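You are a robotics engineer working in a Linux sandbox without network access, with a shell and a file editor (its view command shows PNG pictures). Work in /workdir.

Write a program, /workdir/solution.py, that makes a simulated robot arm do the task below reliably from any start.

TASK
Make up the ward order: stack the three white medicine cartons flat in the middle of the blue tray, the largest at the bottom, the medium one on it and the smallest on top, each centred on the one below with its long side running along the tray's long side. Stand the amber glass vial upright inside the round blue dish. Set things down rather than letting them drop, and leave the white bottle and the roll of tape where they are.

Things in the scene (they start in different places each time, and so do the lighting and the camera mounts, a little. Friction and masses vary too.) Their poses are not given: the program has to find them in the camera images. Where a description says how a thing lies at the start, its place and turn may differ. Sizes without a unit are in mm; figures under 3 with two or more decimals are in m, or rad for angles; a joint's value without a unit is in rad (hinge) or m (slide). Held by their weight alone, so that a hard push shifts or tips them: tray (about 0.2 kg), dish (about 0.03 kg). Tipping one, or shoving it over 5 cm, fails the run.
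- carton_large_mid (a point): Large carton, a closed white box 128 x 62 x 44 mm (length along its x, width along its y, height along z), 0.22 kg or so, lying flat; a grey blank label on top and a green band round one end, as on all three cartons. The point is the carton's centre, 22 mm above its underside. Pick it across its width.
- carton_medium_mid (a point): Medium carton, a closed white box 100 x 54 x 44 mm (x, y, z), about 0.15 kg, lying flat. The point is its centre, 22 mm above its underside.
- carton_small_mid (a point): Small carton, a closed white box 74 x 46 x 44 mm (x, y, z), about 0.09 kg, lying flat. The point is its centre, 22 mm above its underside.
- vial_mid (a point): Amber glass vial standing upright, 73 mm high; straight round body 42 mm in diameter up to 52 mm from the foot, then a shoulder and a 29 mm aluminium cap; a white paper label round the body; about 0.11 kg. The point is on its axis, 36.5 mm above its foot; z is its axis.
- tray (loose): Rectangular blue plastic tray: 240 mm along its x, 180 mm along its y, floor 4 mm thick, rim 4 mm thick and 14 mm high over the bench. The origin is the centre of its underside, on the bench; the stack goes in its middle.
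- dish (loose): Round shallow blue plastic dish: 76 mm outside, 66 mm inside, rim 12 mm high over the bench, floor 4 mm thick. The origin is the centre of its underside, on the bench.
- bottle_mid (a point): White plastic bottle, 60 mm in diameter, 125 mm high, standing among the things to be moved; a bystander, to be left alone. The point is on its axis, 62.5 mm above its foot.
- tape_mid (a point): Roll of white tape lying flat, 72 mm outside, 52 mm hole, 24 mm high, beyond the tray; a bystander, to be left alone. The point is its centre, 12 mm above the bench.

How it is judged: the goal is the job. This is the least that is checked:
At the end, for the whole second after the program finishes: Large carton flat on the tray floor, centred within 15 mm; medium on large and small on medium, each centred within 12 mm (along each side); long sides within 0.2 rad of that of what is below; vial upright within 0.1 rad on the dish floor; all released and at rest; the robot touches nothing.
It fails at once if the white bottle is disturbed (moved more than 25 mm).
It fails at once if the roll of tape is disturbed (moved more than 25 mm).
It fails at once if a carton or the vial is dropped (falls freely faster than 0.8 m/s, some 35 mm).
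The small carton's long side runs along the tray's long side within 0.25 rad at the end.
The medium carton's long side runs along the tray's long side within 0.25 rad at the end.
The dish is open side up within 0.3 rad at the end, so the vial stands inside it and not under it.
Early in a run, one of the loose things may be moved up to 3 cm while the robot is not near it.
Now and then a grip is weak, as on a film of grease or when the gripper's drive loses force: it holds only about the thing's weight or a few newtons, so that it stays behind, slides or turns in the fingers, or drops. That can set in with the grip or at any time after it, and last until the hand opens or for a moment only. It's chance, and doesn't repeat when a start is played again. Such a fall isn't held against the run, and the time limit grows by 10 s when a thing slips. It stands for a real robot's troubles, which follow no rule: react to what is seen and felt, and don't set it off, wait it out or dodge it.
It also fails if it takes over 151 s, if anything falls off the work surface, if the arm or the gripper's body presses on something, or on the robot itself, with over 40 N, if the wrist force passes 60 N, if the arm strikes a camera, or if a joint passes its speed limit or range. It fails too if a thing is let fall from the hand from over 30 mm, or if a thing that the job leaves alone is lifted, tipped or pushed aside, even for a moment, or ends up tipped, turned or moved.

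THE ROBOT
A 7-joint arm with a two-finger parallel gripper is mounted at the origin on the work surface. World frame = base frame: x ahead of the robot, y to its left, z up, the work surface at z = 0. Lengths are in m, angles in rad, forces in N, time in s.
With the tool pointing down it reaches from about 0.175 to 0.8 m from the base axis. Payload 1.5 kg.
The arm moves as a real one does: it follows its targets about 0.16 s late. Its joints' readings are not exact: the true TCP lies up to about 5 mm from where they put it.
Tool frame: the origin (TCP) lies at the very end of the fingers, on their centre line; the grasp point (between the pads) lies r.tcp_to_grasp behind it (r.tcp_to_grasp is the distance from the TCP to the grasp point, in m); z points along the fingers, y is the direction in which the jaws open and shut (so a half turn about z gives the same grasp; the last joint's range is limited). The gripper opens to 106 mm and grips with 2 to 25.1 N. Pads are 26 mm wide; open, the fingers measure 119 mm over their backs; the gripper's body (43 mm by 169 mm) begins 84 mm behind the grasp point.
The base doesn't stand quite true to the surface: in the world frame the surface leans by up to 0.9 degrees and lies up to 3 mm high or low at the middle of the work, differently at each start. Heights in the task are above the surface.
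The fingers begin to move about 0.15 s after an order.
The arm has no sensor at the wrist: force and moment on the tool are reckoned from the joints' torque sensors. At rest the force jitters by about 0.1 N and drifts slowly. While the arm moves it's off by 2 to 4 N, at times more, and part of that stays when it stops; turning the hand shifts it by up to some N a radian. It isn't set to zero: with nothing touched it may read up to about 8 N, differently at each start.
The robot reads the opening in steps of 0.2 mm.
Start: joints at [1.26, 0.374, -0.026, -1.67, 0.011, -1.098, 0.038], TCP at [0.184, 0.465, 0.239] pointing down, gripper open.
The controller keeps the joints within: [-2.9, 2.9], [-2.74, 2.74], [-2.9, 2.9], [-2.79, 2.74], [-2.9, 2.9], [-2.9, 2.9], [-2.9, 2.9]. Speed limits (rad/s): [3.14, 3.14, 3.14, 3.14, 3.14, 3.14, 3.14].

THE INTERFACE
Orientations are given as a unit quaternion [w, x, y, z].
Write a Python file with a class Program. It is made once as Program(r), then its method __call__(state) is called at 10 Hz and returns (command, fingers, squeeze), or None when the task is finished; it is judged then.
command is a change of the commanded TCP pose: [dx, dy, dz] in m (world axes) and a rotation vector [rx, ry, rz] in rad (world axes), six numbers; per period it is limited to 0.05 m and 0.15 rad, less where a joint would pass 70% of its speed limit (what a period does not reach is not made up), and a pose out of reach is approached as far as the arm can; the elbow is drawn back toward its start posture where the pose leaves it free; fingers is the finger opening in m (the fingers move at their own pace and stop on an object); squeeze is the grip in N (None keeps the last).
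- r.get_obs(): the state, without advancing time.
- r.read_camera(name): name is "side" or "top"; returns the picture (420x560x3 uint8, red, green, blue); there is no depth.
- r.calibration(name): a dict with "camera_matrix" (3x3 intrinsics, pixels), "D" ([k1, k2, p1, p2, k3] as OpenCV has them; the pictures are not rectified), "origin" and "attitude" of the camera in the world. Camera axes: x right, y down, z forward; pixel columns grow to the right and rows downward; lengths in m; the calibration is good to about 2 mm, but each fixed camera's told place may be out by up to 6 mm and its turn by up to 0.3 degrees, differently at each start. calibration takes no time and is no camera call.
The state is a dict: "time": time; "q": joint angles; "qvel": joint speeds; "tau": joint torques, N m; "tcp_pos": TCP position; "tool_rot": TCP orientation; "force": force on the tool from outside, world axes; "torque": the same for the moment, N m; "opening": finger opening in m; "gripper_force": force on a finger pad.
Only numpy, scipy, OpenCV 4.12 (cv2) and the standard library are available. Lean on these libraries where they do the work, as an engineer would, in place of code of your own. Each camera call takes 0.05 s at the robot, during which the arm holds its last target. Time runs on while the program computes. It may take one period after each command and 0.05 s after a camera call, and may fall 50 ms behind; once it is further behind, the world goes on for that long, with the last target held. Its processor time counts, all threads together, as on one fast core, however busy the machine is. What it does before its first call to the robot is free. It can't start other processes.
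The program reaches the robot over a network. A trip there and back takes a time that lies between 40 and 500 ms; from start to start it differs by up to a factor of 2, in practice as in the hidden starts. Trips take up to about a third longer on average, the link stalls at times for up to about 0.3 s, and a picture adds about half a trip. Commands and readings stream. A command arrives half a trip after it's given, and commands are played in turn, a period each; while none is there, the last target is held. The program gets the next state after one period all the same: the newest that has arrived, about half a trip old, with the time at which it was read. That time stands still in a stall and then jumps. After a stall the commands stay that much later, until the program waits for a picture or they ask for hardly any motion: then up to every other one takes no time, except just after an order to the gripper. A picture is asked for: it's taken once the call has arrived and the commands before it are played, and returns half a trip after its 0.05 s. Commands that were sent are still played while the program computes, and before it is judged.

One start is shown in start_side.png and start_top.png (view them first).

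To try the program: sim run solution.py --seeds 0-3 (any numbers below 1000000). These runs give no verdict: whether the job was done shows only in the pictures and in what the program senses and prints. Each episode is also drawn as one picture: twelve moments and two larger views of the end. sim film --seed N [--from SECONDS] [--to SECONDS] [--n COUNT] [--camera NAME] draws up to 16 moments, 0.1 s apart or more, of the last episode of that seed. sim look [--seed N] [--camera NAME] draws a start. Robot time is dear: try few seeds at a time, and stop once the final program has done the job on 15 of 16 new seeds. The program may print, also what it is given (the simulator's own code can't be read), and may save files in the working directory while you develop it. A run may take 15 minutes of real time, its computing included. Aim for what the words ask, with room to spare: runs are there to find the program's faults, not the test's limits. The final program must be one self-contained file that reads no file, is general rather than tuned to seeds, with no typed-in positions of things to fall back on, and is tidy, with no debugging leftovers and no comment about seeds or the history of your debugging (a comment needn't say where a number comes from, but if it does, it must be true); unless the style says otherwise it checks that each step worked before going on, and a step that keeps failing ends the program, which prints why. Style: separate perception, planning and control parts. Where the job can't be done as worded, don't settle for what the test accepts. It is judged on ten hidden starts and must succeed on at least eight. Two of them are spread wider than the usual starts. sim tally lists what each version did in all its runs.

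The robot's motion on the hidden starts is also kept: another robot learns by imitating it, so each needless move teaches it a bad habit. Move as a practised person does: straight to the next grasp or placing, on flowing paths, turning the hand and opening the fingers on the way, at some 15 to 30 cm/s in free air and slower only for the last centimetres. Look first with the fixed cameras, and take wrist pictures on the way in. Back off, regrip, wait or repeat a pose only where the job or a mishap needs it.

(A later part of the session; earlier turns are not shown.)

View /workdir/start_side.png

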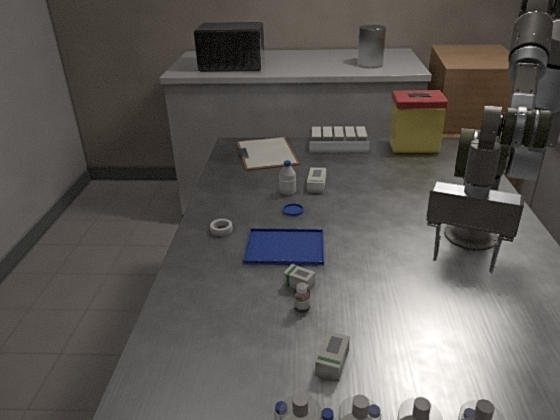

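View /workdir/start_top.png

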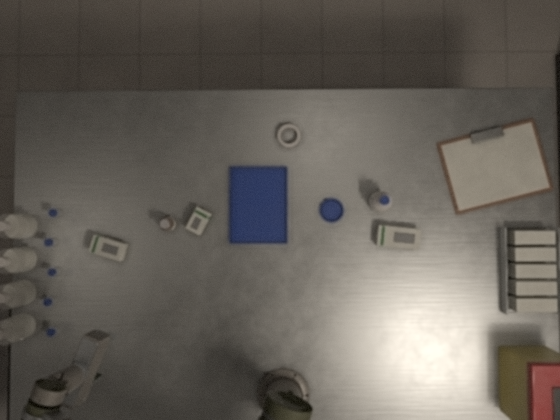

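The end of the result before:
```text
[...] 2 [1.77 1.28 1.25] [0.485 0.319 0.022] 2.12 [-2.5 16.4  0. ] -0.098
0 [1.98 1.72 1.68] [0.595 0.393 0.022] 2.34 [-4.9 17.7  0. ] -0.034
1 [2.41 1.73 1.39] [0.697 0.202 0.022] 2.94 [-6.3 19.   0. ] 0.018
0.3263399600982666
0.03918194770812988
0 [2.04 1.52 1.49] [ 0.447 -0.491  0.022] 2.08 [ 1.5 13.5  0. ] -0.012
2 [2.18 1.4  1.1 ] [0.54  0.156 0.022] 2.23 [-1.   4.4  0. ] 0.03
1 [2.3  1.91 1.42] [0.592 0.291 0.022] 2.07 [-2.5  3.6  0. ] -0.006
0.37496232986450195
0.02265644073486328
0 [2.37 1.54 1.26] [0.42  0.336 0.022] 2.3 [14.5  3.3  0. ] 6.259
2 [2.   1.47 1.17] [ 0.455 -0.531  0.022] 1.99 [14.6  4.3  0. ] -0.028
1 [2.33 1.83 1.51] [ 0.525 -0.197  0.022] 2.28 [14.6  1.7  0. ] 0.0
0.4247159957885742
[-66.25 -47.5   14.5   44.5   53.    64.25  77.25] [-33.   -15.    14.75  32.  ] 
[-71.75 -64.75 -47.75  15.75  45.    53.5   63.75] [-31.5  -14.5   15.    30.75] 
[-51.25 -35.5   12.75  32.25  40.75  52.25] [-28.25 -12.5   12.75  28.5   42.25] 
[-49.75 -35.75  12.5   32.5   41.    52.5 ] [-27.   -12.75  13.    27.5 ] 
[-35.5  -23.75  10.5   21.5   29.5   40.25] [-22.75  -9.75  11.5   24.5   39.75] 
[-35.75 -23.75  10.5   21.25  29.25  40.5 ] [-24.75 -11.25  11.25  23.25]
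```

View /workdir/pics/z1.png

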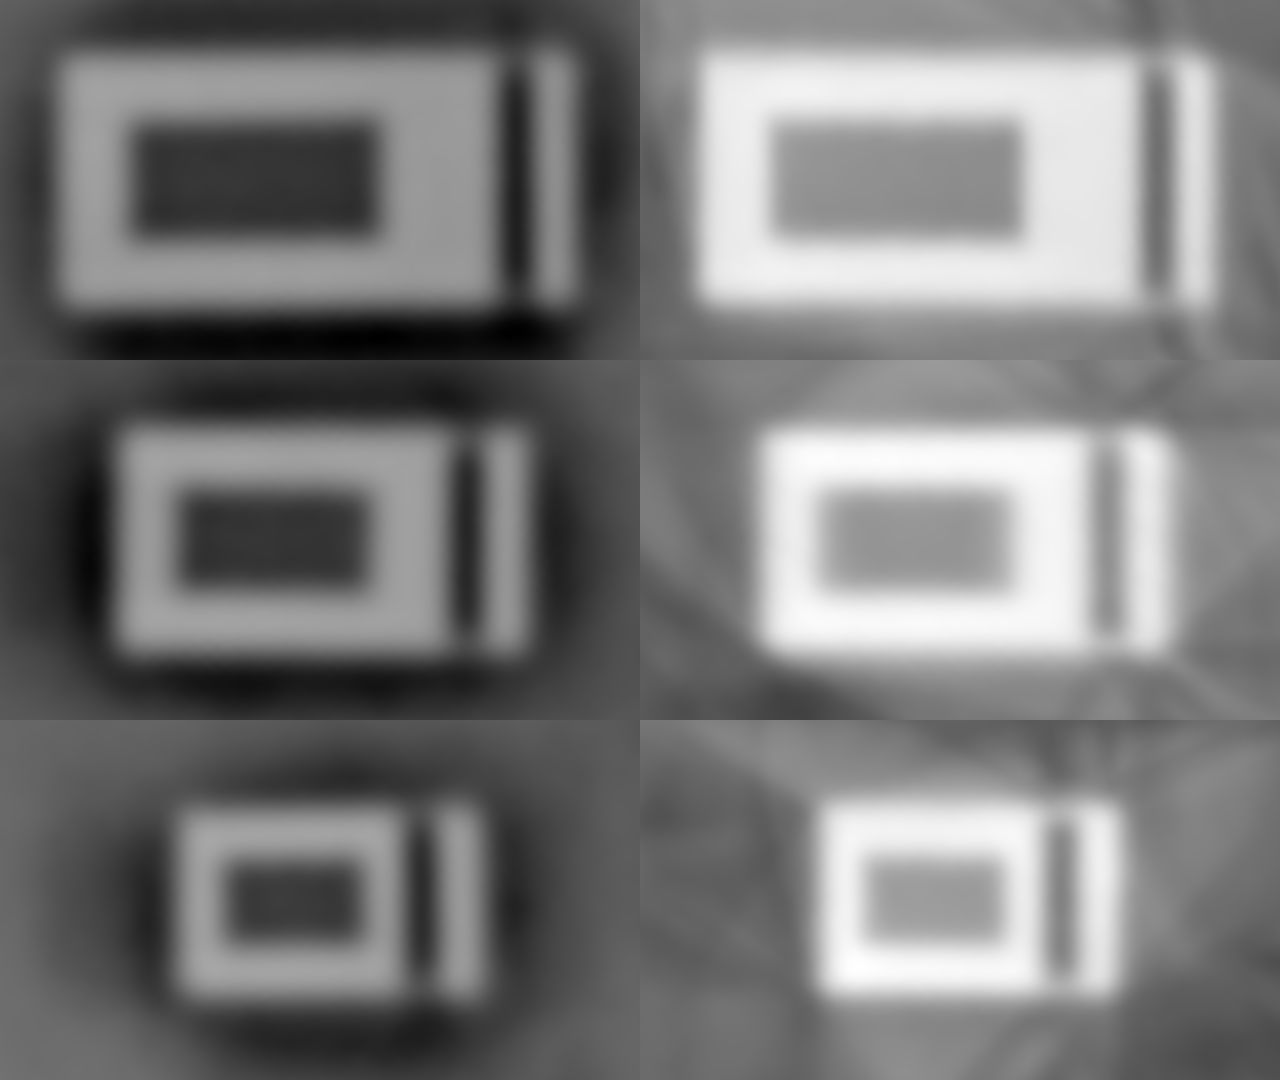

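```bash
cd /workdir; cat src/a_head.py src/b_vision.py > ex.py; sed -n '/^class Carton/,/^AX=/p' t1.py >> ex.py; cat >> ex.py <<'E'
import pickle
class Program:
    def __init__(s,r):
        s.r=r; s.log=[]; s.pics=[]; s.g=s.run(); s.cal={n:r.calibration(n) for n in('top','side')}
        s.f=.106
    def __call__(s,st):
        s.st=st
        o=next(s.g,None)
        if o is None: pickle.dump((s.cal,s.log,s.pics),open('data/ex.pkl','wb'));return None
        s.log.append((st,s.c.p,s.c.yaw,s.f));return o
    def snap(s):
        s.pics.append(({n:s.r.read_camera(n) for n in s.cal},s.r.get_obs()))
    def go(s,p,yaw,v=.25):
        a=s.c;n=int(max(np.linalg.norm(p-a.p)/v*1.5,abs(yaw-a.yaw)/1.)*10)+3
        for t in np.arange(1,n+1)/n:
            u=t*t*(3-2*t);c=Pose.level(a.p+(p-a.p)*u,a.yaw+(yaw-a.yaw)*u)
            d=np.r_[c.p-s.c.p,0,0,c.yaw-s.c.yaw];s.c=c
            yield d,s.f,20.
    def wait(s,n,d=0):
        for i in range(n):
            s.c=s.c.moved(UP*d);yield np.r_[0,0,d,0,0,0],s.f,20.
    def run(s):
        s.c=Pose.level([.184,.465,.239],1.194);s.snap()
        P=Picture(Camera(s.cal['top']),s.pics[0][0]['top']);best=[]
        for b in P.blobs(GREEN,.06,9):
            w=P.camera.locate(b,.044);c=w.mean(0)
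            if not(.2<c[0]<.8 and abs(c[1])<.62):continue
            u=np.linalg.svd(w-c)[2][0];yaw=np.arctan2(u[1],u[0])+np.pi/2;res=[]
            for k,sh in enumerate(C):
                for y in(yaw,yaw+np.pi):
                    p=Pose.level(c,y);p=Pose(p.apply(-sh.half*[.74,0,1]),p.R)
                    res.append((*P.fit(sh,p,AX,(1,1,2)),k))
            best.append(max(res,key=lambda r:r[1]))
        best.sort(key=lambda r:r[2])
        b=max(P.blobs(BLUE,.2,121),key=len);T=P.camera.locate(b,.014).mean(0)
        for k in (0,1):
            p=best[k][0];y=wrap(p.yaw,np.pi);print(p.p,y,T)
            yield from s.go(p.p+UP*.12,y);yield from s.wait(5);s.snap()
            yield from s.go(p.p-UP*.004,y,.15);yield from s.wait(5);s.snap()
            s.f=0.;yield from s.wait(15);s.snap()
            yield from s.go(p.p+UP*.14,y);s.snap()
            yield from s.go(np.r_[T[:2],.16],0.)
            yield from s.go(np.r_[T[:2],.045+.044*k],0.);yield from s.wait(5);s.snap()
            f0=s.st['force'][2]
            for i in range(20):
                yield from s.wait(1,-.002)
                if s.st['force'][2]-f0>8:break
            yield from s.wait(5)
            s.f=.106;yield from s.wait(12);s.snap()
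            yield from s.go(np.r_[T[:2],.16],0.)
E
sim run ex.py --seeds 3; cat > p.py <<'E'
import pickle,numpy as np,cv2
np.set_printoptions(precision=1,suppress=True,linewidth=200)
cal,log,pics=pickle.load(open('data/ex.pkl','rb'))
for st,c,y,f in log[:175]:
    print('%.2f'%st['time'],c*1e3,(st['tcp_pos']-c)*1e3,st['force'],'%.1f %.1f'%(st['opening']*1e3,st['gripper_force']),f)
for n,sl in(('top',np.s_[130:420,60:500]),('side',np.s_[40:330,120:560])):
    cv2.imwrite(f'pics/z_{n}.png',cv2.resize(np.vstack([np.hstack([p[0][n][sl][...,::-1] for p in pics[i:i+3]]) for i in(1,4,7,10)]),None,fx=1.5,fy=1.5,interpolation=2))
E
python3 p.py
```

View /workdir/pics/z_top.png

View /workdir/pics/z_side.png

```text
seed 3: ran (42.28 s, 0.19 s of it while the program computed)
  peaks (forces smoothed over 0.04 s; joint_speed as a share of its limit): {'wrist_N': 41.64, 'joint_speed': 0.34}
  printed:
    [ 0.43934987 -0.35365904  0.022     ] 1.1404492715209091 [0.44750046 0.06144856 0.014     ]
    [ 0.48058973 -0.50362132  0.022     ] -1.0365793599590298 [0.44750046 0.06144856 0.014     ]
seed 3 drawn, picture: /workdir/pics/film_13_3.png
1 run
0.00 [184.3 464.2 238.9] [-1.8 -2.6 -6.3] [1.3 0.6 1.4] 106.0 0.0 0.106
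0.51 [185.  461.7 238.6] [-2.6 -0.2 -6.1] [1.  0.1 1.6] 106.0 0.0 0.106
0.61 [186.3 457.7 238.1] [-3.9  3.9 -5.5] [1.  0.2 1.8] 106.0 0.0 0.106
0.72 [188.  452.2 237.5] [-5.2  9.7 -3.5] [ 1.1 -0.4  0.5] 106.0 0.0 0.106
0.82 [190.2 445.2 236.7] [-5.6 15.3 -0.7] [1.2 0.3 0.3] 106.0 0.0 0.106
0.91 [192.8 436.9 235.7] [-6.5 20.   0.8] [ 0.7 -0.1 -0.6] 106.0 0.0 0.106
1.01 [195.8 427.3 234.5] [-7.5 24.4  1.9] [ 1.6  0.2 -0.7] 106.0 0.0 0.106
1.12 [199.2 416.4 233.2] [-8.5 28.   2.7] [ 1.9  0.5 -0.6] 106.0 0.0 0.106
1.22 [202.9 404.4 231.8] [-9.6 32.4  3.4] [ 0.6 -0.3 -0.3] 106.0 0.0 0.106
1.31 [207.  391.2 230.3] [-11.2  37.2   4. ] [1.5 1.1 0. ] 106.0 0.0 0.106
1.41 [211.5 376.9 228.6] [-12.2  40.8   4.6] [ 1.9  0.5 -0.2] 106.0 0.0 0.106
1.50 [216.2 361.7 226.8] [-13.6  45.3   5.1] [ 0.5 -0.3  0.1] 106.0 0.0 0.106
1.61 [221.3 345.5 224.8] [-14.2  47.6   5.5] [-0.2 -0.   0.3] 106.0 0.0 0.106
1.71 [226.6 328.5 222.8] [-15.1  50.6   5.8] [-0.1  0.3 -0.2] 106.0 0.0 0.106
1.81 [232.2 310.6 220.7] [-15.9  53.4   6.2] [ 1.5 -1.2 -0.5] 106.0 0.0 0.106
1.91 [238.  292.  218.5] [-16.7  56.1   6.5] [ 0.8  0.4 -0.4] 106.0 0.0 0.106
2.01 [244.  272.7 216.2] [-17.4  58.6   6.9] [ 1.4  0.1 -0.9] 106.0 0.0 0.106
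2.10 [250.2 252.8 213.9] [-18.5  62.3   7.4] [ 0.3 -0.  -0.9] 106.0 0.0 0.106
2.22 [256.6 232.3 211.4] [-18.1  61.3   7.4] [ 0.4  1.6 -0.2] 106.0 0.0 0.106
2.32 [263.1 211.3 208.9] [-18.6  63.1   7.7] [ 0.6 -0.3  0. ] 106.0 0.0 0.106
2.42 [269.8 189.9 206.4] [-19.1  64.8   8. ] [ 1.4 -0.3 -0.2] 106.0 0.0 0.106
2.52 [276.6 168.1 203.8] [-19.4  66.2   8.2] [1.  0.3 0.3] 106.0 0.0 0.106
2.61 [283.5 146.  201.2] [-20.3  69.2   8.6] [1.3 1.1 0.5] 106.0 0.0 0.106
2.71 [290.5 123.6 198.6] [-20.6  70.3   8.8] [ 0.2  0.2 -0.8] 106.0 0.0 0.106
2.82 [297.5 101.1 195.9] [-20.3  69.4   8.7] [ 1.6 -0.7  0.2] 106.0 0.0 0.106
2.92 [304.6  78.4 193.2] [-20.5  70.1   8.8] [ 0.8  0.6 -0.6] 106.0 0.0 0.106
3.01 [311.7  55.7 190.5] [-21.4  73.3   9.6] [ 1.2 -0.2 -0.5] 106.0 0.0 0.106
3.12 [318.8  32.9 187.8] [-21.1  72.6   9.6] [ 1.8 -0.4  0.4] 106.0 0.0 0.106
3.21 [325.8  10.3 185.1] [-21.7  74.8   9.8] [ 1.8 -0.   0.9] 106.0 0.0 0.106
3.31 [332.9 -12.3 182.4] [-23.2  74.3   9. ] [-0.1 -0.3  0.3] 106.0 0.0 0.106
3.42 [339.8 -34.6 179.8] [-22.4  72.3   8.7] [ 0.5 -0.4  0.1] 106.0 0.0 0.106
3.52 [346.7 -56.7 177.2] [-22.3  71.9   8.7] [1.4 0.2 0.1] 106.0 0.0 0.106
3.62 [353.5 -78.5 174.6] [-22.1  71.3   8.6] [ 0.3  0.3 -1.1] 106.0 0.0 0.106
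3.71 [360.2 -99.9 172.1] [-22.4  72.2   8.7] [-0.1  0.7 -0.2] 106.0 0.0 0.106
3.82 [ 366.8 -120.9  169.6] [-21.7  68.7   8.4] [0.9 0.8 0.8] 106.0 0.0 0.106
3.92 [ 373.1 -141.4  167.1] [-21.3  67.4   8.2] [ 1.1  1.2 -0.2] 106.0 0.0 0.106
4.01 [ 379.4 -161.3  164.8] [-21.1  67.6   8.1] [ 1.7  0.3 -0. ] 106.0 0.0 0.106
4.10 [ 385.4 -180.6  162.5] [-21.2  67.5   8.1] [0.2 0.  1.5] 106.0 0.0 0.106
4.21 [ 391.2 -199.2  160.3] [-20.1  63.8   7.5] [1.  1.  0.8] 106.0 0.0 0.106
4.32 [ 396.8 -217.1  158.2] [-19.  60.   7.] [ 0.2  0.6 -0.3] 106.0 0.0 0.106
4.42 [ 402.1 -234.2  156.2] [-18.3  57.6   6.6] [0.1 0.4 0.7] 106.0 0.0 0.106
4.52 [ 407.1 -250.3  154.2] [-17.6  55.2   6.1] [0.3 0.1 0.9] 106.0 0.0 0.106
4.61 [ 411.9 -265.6  152.4] [-17.1  54.2   5.8] [1.3 0.8 0.8] 106.0 0.0 0.106
4.70 [ 416.3 -279.8  150.7] [-16.7  52.5   5.5] [0.3 0.5 0.5] 106.0 0.0 0.106
4.81 [ 420.4 -293.   149.2] [-15.3  47.9   4.8] [1.  1.5 0.9] 106.0 0.0 0.106
4.92 [ 424.2 -305.1  147.8] [-13.9  43.3   4.1] [ 0.6 -0.3 -0.3] 106.0 0.0 0.106
5.02 [ 427.6 -316.   146.5] [-12.9  39.7   3.5] [ 1.2 -0.  -0.6] 106.0 0.0 0.106
5.10 [ 430.6 -325.6  145.3] [-12.5  38.1   3.2] [ 2.2 -0.3  0.2] 106.0 0.0 0.106
5.22 [ 433.2 -333.9  144.3] [-10.2  31.8   2.6] [ 1.   0.7 -1. ] 106.0 0.0 0.106
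5.32 [ 435.4 -340.8  143.5] [-8.5 27.5  2.3] [1.6 0.3 0.8] 106.0 0.0 0.106
5.42 [ 437.1 -346.4  142.9] [-7.  23.1  1.9] [ 1.3 -0.5 -0.1] 106.0 0.0 0.106
5.52 [ 438.3 -350.4  142.4] [-5.5 18.5  1.4] [ 1.9  0.4 -0.5] 106.0 0.0 0.106
5.62 [ 439.1 -352.8  142.1] [-4.  13.7  0.9] [ 2.2  0.1 -0.6] 106.0 0.0 0.106
5.72 [ 439.3 -353.7  142. ] [-2.4  8.7  0.3] [2.4 0.5 0.4] 106.0 0.0 0.106
5.82 [ 439.3 -353.7  142. ] [-1.1  4.4 -0.1] [ 2.8 -0.   0.8] 106.0 0.0 0.106
5.92 [ 439.3 -353.7  142. ] [-0.2  1.7 -0.4] [ 1.5  0.1 -0.6] 106.0 0.0 0.106
6.02 [ 439.3 -353.7  142. ] [ 0.2  0.4 -0.5] [ 1.7  0.7 -0.3] 106.0 0.0 0.106
6.11 [ 439.3 -353.7  142. ] [ 0.4  0.1 -0.9] [1.6 1.  0. ] 106.0 0.0 0.106
6.21 [ 439.3 -353.7  142. ] [ 0.9 -0.2 -0.9] [1.6 0.6 0.1] 106.0 0.0 0.106
6.31 [ 439.3 -353.7  140.4] [ 1.1 -0.5  1.3] [1.8 0.7 0.7] 106.0 0.0 0.106
6.72 [ 439.3 -353.7  136. ] [ 0.5 -0.3  5.6] [1.7 1.  0.8] 106.0 0.0 0.106
6.81 [ 439.3 -353.7  129.1] [ 0.6 -0.3 12.2] [1.6 1.1 1.1] 106.0 0.0 0.106
6.91 [ 439.3 -353.7  120.2] [ 0.7 -0.4 20. ] [1.3 0.9 1. ] 106.0 0.0 0.106
7.01 [ 439.3 -353.7  109.9] [ 1.  -0.7 27. ] [ 0.9 -0.   1.3] 106.0 0.0 0.106
7.12 [ 439.3 -353.7   98.4] [ 0.7 -0.4 30.8] [ 1.3 -1.   0.6] 106.0 0.0 0.106
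7.22 [ 439.3 -353.7   86.2] [ 0.6 -0.4 34.1] [2.2 0.  0.1] 106.0 0.0 0.106
7.31 [ 439.3 -353.7   73.8] [ 0.6 -0.4 37.1] [ 0.4 -0.4 -0.7] 106.0 0.0 0.106
7.42 [ 439.3 -353.7   61.6] [ 0.6 -0.4 37. ] [0.6 0.1 0.1] 106.0 0.0 0.106
7.50 [ 439.3 -353.7   50.1] [-0.   0.2 39.5] [ 1.3 -0.5 -0.9] 106.0 0.0 0.106
7.62 [ 439.3 -353.7   39.8] [ 1.2 -1.  41.4] [ 1.5 -0.5  1. ] 106.0 0.0 0.106
7.72 [ 439.3 -353.7   30.9] [ 0.6 -0.4 38.4] [1.4 0.2 0.7] 106.0 0.0 0.106
7.81 [ 439.3 -353.7   24. ] [ 0.6 -0.2 34.4] [ 1.2 -0.2 -0.1] 106.0 0.0 0.106
7.91 [ 439.3 -353.7   19.6] [ 0.5 -0.3 27.7] [ 1.4 -0.7 -0. ] 106.0 0.0 0.106
8.02 [ 439.3 -353.7   18. ] [ 0.5 -0.3 18.7] [ 1.1 -0.1  0.8] 106.0 0.0 0.106
8.12 [ 439.3 -353.7   18. ] [ 0.4 -0.2 10.6] [ 0.7 -0.8  0.6] 106.0 0.0 0.106
8.22 [ 439.3 -353.7   18. ] [ 0.4 -0.2  4.7] [ 1.  -0.5 -0.7] 106.0 0.0 0.106
8.32 [ 439.3 -353.7   18. ] [ 0.4 -0.2  1.3] [ 1.1 -0.8 -0.1] 106.0 0.0 0.106
8.42 [ 439.3 -353.7   18. ] [ 0.5 -0.4  0.2] [ 1.2 -0.8 -0.3] 106.0 0.0 0.106
8.51 [ 439.3 -353.7   18. ] [ 0.6 -0.5 -0. ] [ 1.1 -0.9 -0.2] 106.0 0.0 0.106
8.62 [ 439.3 -353.7   18. ] [ 0.5 -0.3 -0.4] [ 1.  -0.1 -0.5] 106.0 0.0 0.0
9.07 [ 439.3 -353.7   18. ] [ 0.3 -0.2 -0.9] [ 1.1  0.4 -0.4] 106.0 0.0 0.0
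9.17 [ 439.3 -353.7   18. ] [ 0.4 -0.2 -0.7] [ 1.   0.1 -0.3] 106.0 0.0 0.0
9.26 [ 439.3 -353.7   18. ] [-0.2  0.1 -0.7] [-0.2  0.5  0.7] 95.4 0.4 0.0
9.37 [ 439.3 -353.7   18. ] [-0.6 -0.2 -0.6] [-0.6  0.4  0.1] 72.9 0.4 0.0
9.46 [ 439.3 -353.7   18. ] [ 0.4 -0.4 -0.5] [-0.2  0.1  0.5] 62.0 19.9 0.0
9.57 [ 439.3 -353.7   18. ] [ 0.4 -0.4 -0.5] [-0.1  0.2 -0.1] 62.0 19.9 0.0
9.67 [ 439.3 -353.7   18. ] [ 0.4 -0.4 -0.5] [-0.1  0.2 -0.2] 62.0 19.9 0.0
9.76 [ 439.3 -353.7   18. ] [ 0.4 -0.4 -0.5] [-0.   0.1 -0.3] 62.0 19.9 0.0
9.86 [ 439.3 -353.7   18. ] [ 0.4 -0.4 -0.5] [-0.4  0.1 -0.4] 62.0 19.9 0.0
9.96 [ 439.3 -353.7   18. ] [ 0.4 -0.4 -0.5] [-0.2 -0.  -0.5] 62.0 19.9 0.0
10.07 [ 439.3 -353.7   18. ] [ 0.4 -0.4 -0.5] [ 0.   0.  -0.6] 62.0 19.9 0.0
10.16 [ 439.3 -353.7   18. ] [ 0.4 -0.4 -0.5] [ 0.  -0.  -0.6] 62.0 19.9 0.0
10.26 [ 439.3 -353.7   18. ] [ 0.4 -0.4 -0.5] [-0.1 -0.4 -0.6] 62.0 19.9 0.0
10.37 [ 439.3 -353.7   18. ] [ 0.5 -0.4 -0.5] [-0.3 -0.2 -0.9] 62.0 19.9 0.0
10.47 [ 439.3 -353.7   21.4] [ 0.5 -0.3 -3.8] [-0.3 -0.1 -0.8] 62.0 19.9 0.0
10.84 [ 439.3 -353.7   30.5] [  0.5  -0.3 -13. ] [ 0.  -0.1 -1.2] 62.0 19.9 0.0
10.93 [ 439.3 -353.7   44.3] [  0.7   0.  -26.7] [ 0.3  0.2 -2.6] 62.0 19.9 0.0
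11.05 [ 439.3 -353.7   61.3] [  0.2   1.4 -40.4] [ 0.6  0.2 -3.5] 62.0 19.9 0.0
11.08 [ 439.3 -353.7   80.2] [ -0.2   1.4 -57. ] [ 1.6  0.4 -3.8] 62.0 19.9 0.0
11.25 [ 439.3 -353.7   99.8] [ -0.1   0.7 -56.7] [ 0.6  0.3 -3.9] 62.0 19.9 0.0
11.35 [ 439.3 -353.7  118.7] [  0.3   0.1 -58.8] [ 0.8  0.7 -3.7] 62.0 19.9 0.0
11.45 [ 439.3 -353.7  135.7] [  0.1  -0.1 -57.4] [ 0.7  1.  -3.5] 62.0 19.9 0.0
11.53 [ 439.3 -353.7  149.5] [  0.2  -0.1 -55.1] [ 0.6  0.1 -2.7] 62.0 19.9 0.0
11.64 [ 439.3 -353.7  158.6] [  0.2  -0.2 -43.9] [ 1.1  0.2 -2.3] 62.0 19.9 0.0
11.73 [ 439.3 -353.7  162. ] [  0.1  -0.2 -31.4] [ 0.8 -0.5 -3.2] 62.0 19.9 0.0
11.85 [ 439.4 -352.   162. ] [  0.1  -1.9 -14.9] [ 1.2 -0.  -2.8] 62.0 19.9 0.0
12.24 [ 439.5 -347.2  162. ] [-0.1 -6.5 -1.2] [ 1.5  0.1 -3.3] 62.0 19.9 0.0
12.34 [ 439.6 -339.4  161.9] [ -0.2 -14.2  -0.9] [ 1.3  0.1 -3.3] 62.0 19.9 0.0
12.44 [ 439.8 -329.   161.9] [  0.2 -23.8   0.1] [ 1.2 -0.6 -2.6] 62.0 19.9 0.0
12.53 [ 440.1 -316.2  161.8] [  0.2 -31.6  -0. ] [ 0.8  0.5 -2.8] 62.0 19.9 0.0
12.63 [ 440.4 -301.3  161.7] [ -0.1 -39.1  -0.1] [ 1.6 -0.5 -3.5] 62.0 19.9 0.0
12.73 [ 440.7 -284.4  161.7] [ -0.3 -46.5   0. ] [ 0.6 -1.5 -2.7] 62.0 19.9 0.0
12.82 [ 441.1 -265.9  161.6] [ -0.2 -53.7   0.2] [ 0.8 -0.1 -2. ] 62.0 19.9 0.0
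12.93 [ 441.5 -246.   161.5] [ -0.1 -58.1   0.3] [ 1.6 -0.5 -3.2] 62.0 19.9 0.0
13.04 [ 441.9 -225.   161.4] [  0.  -61.2   0.5] [ 1.2 -0.5 -2.8] 62.0 19.9 0.0
13.14 [ 442.3 -203.1  161.3] [  0.1 -64.9   0.6] [ 0.9 -0.4 -2.8] 62.0 19.9 0.0
13.24 [ 442.7 -180.6  161.2] [  0.2 -67.8   0.7] [ 1.2 -1.5 -2.8] 62.0 19.9 0.0
13.34 [ 443.2 -157.6  161.1] [  0.2 -69.9   0.9] [ 1.  -0.8 -3.2] 62.0 19.9 0.0
13.43 [ 443.7 -134.6  160.9] [  0.3 -73.    1. ] [ 1.8 -1.3 -1.7] 62.0 19.9 0.0
13.53 [ 444.1 -111.7  160.8] [  0.3 -75.4   1.1] [ 2.1 -0.2 -2.9] 62.0 19.9 0.0
13.64 [444.5 -89.1 160.7] [  0.5 -71.4   1.1] [ 2.5 -0.6 -1.9] 62.0 19.9 0.0
13.73 [445.  -67.2 160.6] [  0.5 -72.2   1.2] [ 0.3 -2.  -3.1] 62.0 19.9 0.0
13.84 [445.4 -46.2 160.5] [  0.7 -69.2   1.2] [ 2.1 -1.4 -2.7] 62.0 19.9 0.0
13.94 [445.8 -26.3 160.4] [  0.6 -67.5   1.3] [ 1.2 -0.5 -2.2] 62.0 19.9 0.0
14.03 [446.1  -7.8 160.3] [  0.7 -65.8   1.3] [ 0.7 -0.9 -2.9] 62.0 19.9 0.0
14.14 [446.5   9.1 160.3] [  0.7 -59.7   1.3] [ 0.5 -1.4 -2.2] 62.0 19.9 0.0
14.23 [446.8  24.  160.2] [  0.8 -56.2   1.3] [ 1.7 -1.4 -3.3] 62.0 19.9 0.0
14.33 [447.   36.8 160.1] [  0.8 -50.1   1.3] [ 2.3 -1.3 -2.3] 62.0 19.9 0.0
14.43 [447.2  47.2 160.1] [  0.6 -43.1   1.6] [ 2.1 -2.2 -2.2] 62.0 19.9 0.0
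14.54 [447.4  55.  160. ] [ -0.2 -34.3   1.2] [ 0.1 -0.9 -2.8] 62.0 19.9 0.0
14.63 [447.5  59.8 160. ] [  0.2 -26.9   1.2] [-0.2 -1.6 -3.8] 62.0 19.9 0.0
14.74 [447.5  61.4 160. ] [  0.2 -16.7   1.1] [ 0.3 -0.8 -2.4] 62.0 19.9 0.0
14.84 [447.5  61.4 156.1] [ 0.3 -9.   5.1] [ 1.4 -2.3 -2.7] 62.0 19.9 0.0
14.93 [447.5  61.4 145.5] [ 0.2 -3.9 15.6] [ 1.1 -1.7 -2.5] 62.0 19.9 0.0
14.93 [447.5  61.4 130.2] [ 0.2 -3.9 30.9] [ 1.1 -1.7 -2.5] 62.0 19.9 0.0
14.93 [447.5  61.4 112. ] [ 0.2 -3.9 49. ] [ 1.1 -1.7 -2.5] 62.0 19.9 0.0
15.22 [447.5  61.4  93. ] [ 0.9  0.2 63.6] [ 1.2 -2.2 -1.8] 62.0 19.9 0.0
15.34 [447.5  61.4  74.8] [ 1.9 -0.2 78.4] [ 1.9 -1.9 -0.6] 62.0 19.9 0.0
15.44 [447.5  61.4  59.5] [ 1.4 -0.3 83.1] [ 1.7 -3.4 -2.5] 62.0 19.9 0.0
15.53 [447.5  61.4  48.9] [ 1.1 -0.2 79.9] [ 1.7 -2.4 -2.5] 62.0 19.9 0.0
15.64 [447.5  61.4  45. ] [ 1.2 -0.2 64.9] [ 2.4 -0.9 -0.9] 62.0 19.9 0.0
15.73 [447.5  61.4  45. ] [ 1.1 -0.2 47.9] [ 3.2 -2.1 -1.9] 62.0 19.9 0.0
15.83 [447.5  61.4  45. ] [ 1.  -0.2 30.3] [ 1.9 -2.6 -1.7] 62.0 19.9 0.0
15.94 [447.5  61.4  45. ] [ 0.7 -0.3 14.3] [ 1.6 -2.  -1.7] 62.0 19.9 0.0
16.04 [447.5  61.4  45. ] [ 0.3 -0.3  4.6] [ 1.  -2.4 -3.4] 62.0 19.9 0.0
16.14 [447.5  61.4  45. ] [ 0.5 -0.3  0.8] [ 0.7 -2.5 -2.9] 62.0 19.9 0.0
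16.24 [447.5  61.4  43. ] [ 0.9 -0.   2.2] [ 1.2 -2.  -2.2] 62.0 19.9 0.0
16.79 [447.5  61.4  41. ] [ 0.4 -0.3  3.3] [ 0.4 -2.2 -2.3] 62.0 19.9 0.0
16.89 [447.5  61.4  39. ] [ 0.6 -0.2  5.2] [ 0.1 -2.1 -2.5] 62.0 19.9 0.0
17.00 [447.5  61.4  37. ] [ 1.1 -0.1  6.4] [ 0.7 -1.6 -1.8] 62.0 19.9 0.0
17.10 [447.5  61.4  35. ] [ 0.7 -0.2  6.2] [ 1.2 -1.7 -1.8] 62.0 19.9 0.0
17.19 [447.5  61.4  33. ] [ 0.6 -0.2  6.1] [ 1.8 -1.  -1.4] 62.0 19.9 0.0
17.30 [447.5  61.4  31. ] [ 0.6 -0.3  5.8] [ 1.8 -1.2 -1.4] 62.0 19.9 0.0
17.38 [447.5  61.4  29. ] [ 0.5 -0.3  6.1] [ 0.9 -0.7 -1.2] 62.0 19.9 0.0
17.48 [447.5  61.4  27. ] [ 0.5 -0.3  6.1] [ 1.1 -0.9 -1.4] 62.0 19.9 0.0
17.60 [447.5  61.4  25. ] [ 0.5 -0.3  5.7] [ 1.8 -1.  -1.7] 62.0 19.9 0.0
17.70 [447.5  61.4  23. ] [ 0.5 -0.3  5.7] [ 1.8 -0.8 -1.8] 62.0 19.9 0.0
17.79 [447.5  61.4  21. ] [ 0.5 -0.3  5.9] [ 1.8 -0.7 -1.8] 62.0 19.9 0.0
17.90 [447.5  61.4  19. ] [ 0.5 -0.3  5.7] [ 2.1 -1.  -1.8] 62.0 19.9 0.0
17.99 [447.5  61.4  17. ] [ 0.1 -0.4  6.4] [-0.2 -0.6  5.1] 62.0 19.9 0.0
18.10 [447.5  61.4  17. ] [ 0.3 -0.7  5.8] [-2.7 -1.  17. ] 62.0 19.9 0.0
18.19 [447.5  61.4  17. ] [ 0.4 -1.   5.2] [-4.1 -1.  27.3] 62.0 20.0 0.0
18.29 [447.5  61.4  17. ] [ 0.5 -1.   5.1] [-5.8  0.2 36.9] 62.0 20.0 0.0
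18.40 [447.5  61.4  17. ] [ 0.5 -1.   5.1] [-6.4  0.1 39.5] 62.0 20.0 0.0
18.49 [447.5  61.4  17. ] [ 0.5 -1.   5.1] [-6.6 -0.1 40.8] 62.0 20.0 0.0
18.58 [447.5  61.4  17. ] [ 0.5 -1.   5. ] [-6.4  0.3 39.9] 62.0 20.0 0.106
18.68 [447.5  61.4  17. ] [ 0.5 -1.   5. ] [-6.4  0.6 40.8] 62.0 20.0 0.106
18.80 [447.5  61.4  17. ] [ 0.5 -1.   5. ] [-6.8  0.7 41.9] 62.0 20.0 0.106
18.90 [447.5  61.4  17. ] [ 1.6  0.  -0.5] [ 1.  -1.7 -0.5] 72.5 0.0 0.106
19.00 [447.5  61.4  17. ] [ 1.7 -0.2 -0.2] [ 2.4 -1.9  0.2] 93.3 0.0 0.106
19.10 [447.5  61.4  17. ] [ 0.7 -0.5 -0.4] [ 1.7 -1.9  0.4] 104.4 0.0 0.106
19.20 [447.5  61.4  17. ] [ 0.3 -0.4 -0.7] [ 1.  -2.2 -0.1] 105.8 0.0 0.106
19.30 [447.5  61.4  17. ] [ 0.8 -0.3 -0.5] [ 1.2 -2.   1. ] 106.0 0.0 0.106
19.40 [447.5  61.4  17. ] [ 0.7 -0.3 -0.7] [ 1.2 -2.5  0.8] 106.0 0.0 0.106
19.50 [447.5  61.4  17. ] [ 0.6 -0.3 -0.8] [ 1.1 -2.6  0.8] 106.0 0.0 0.106
```

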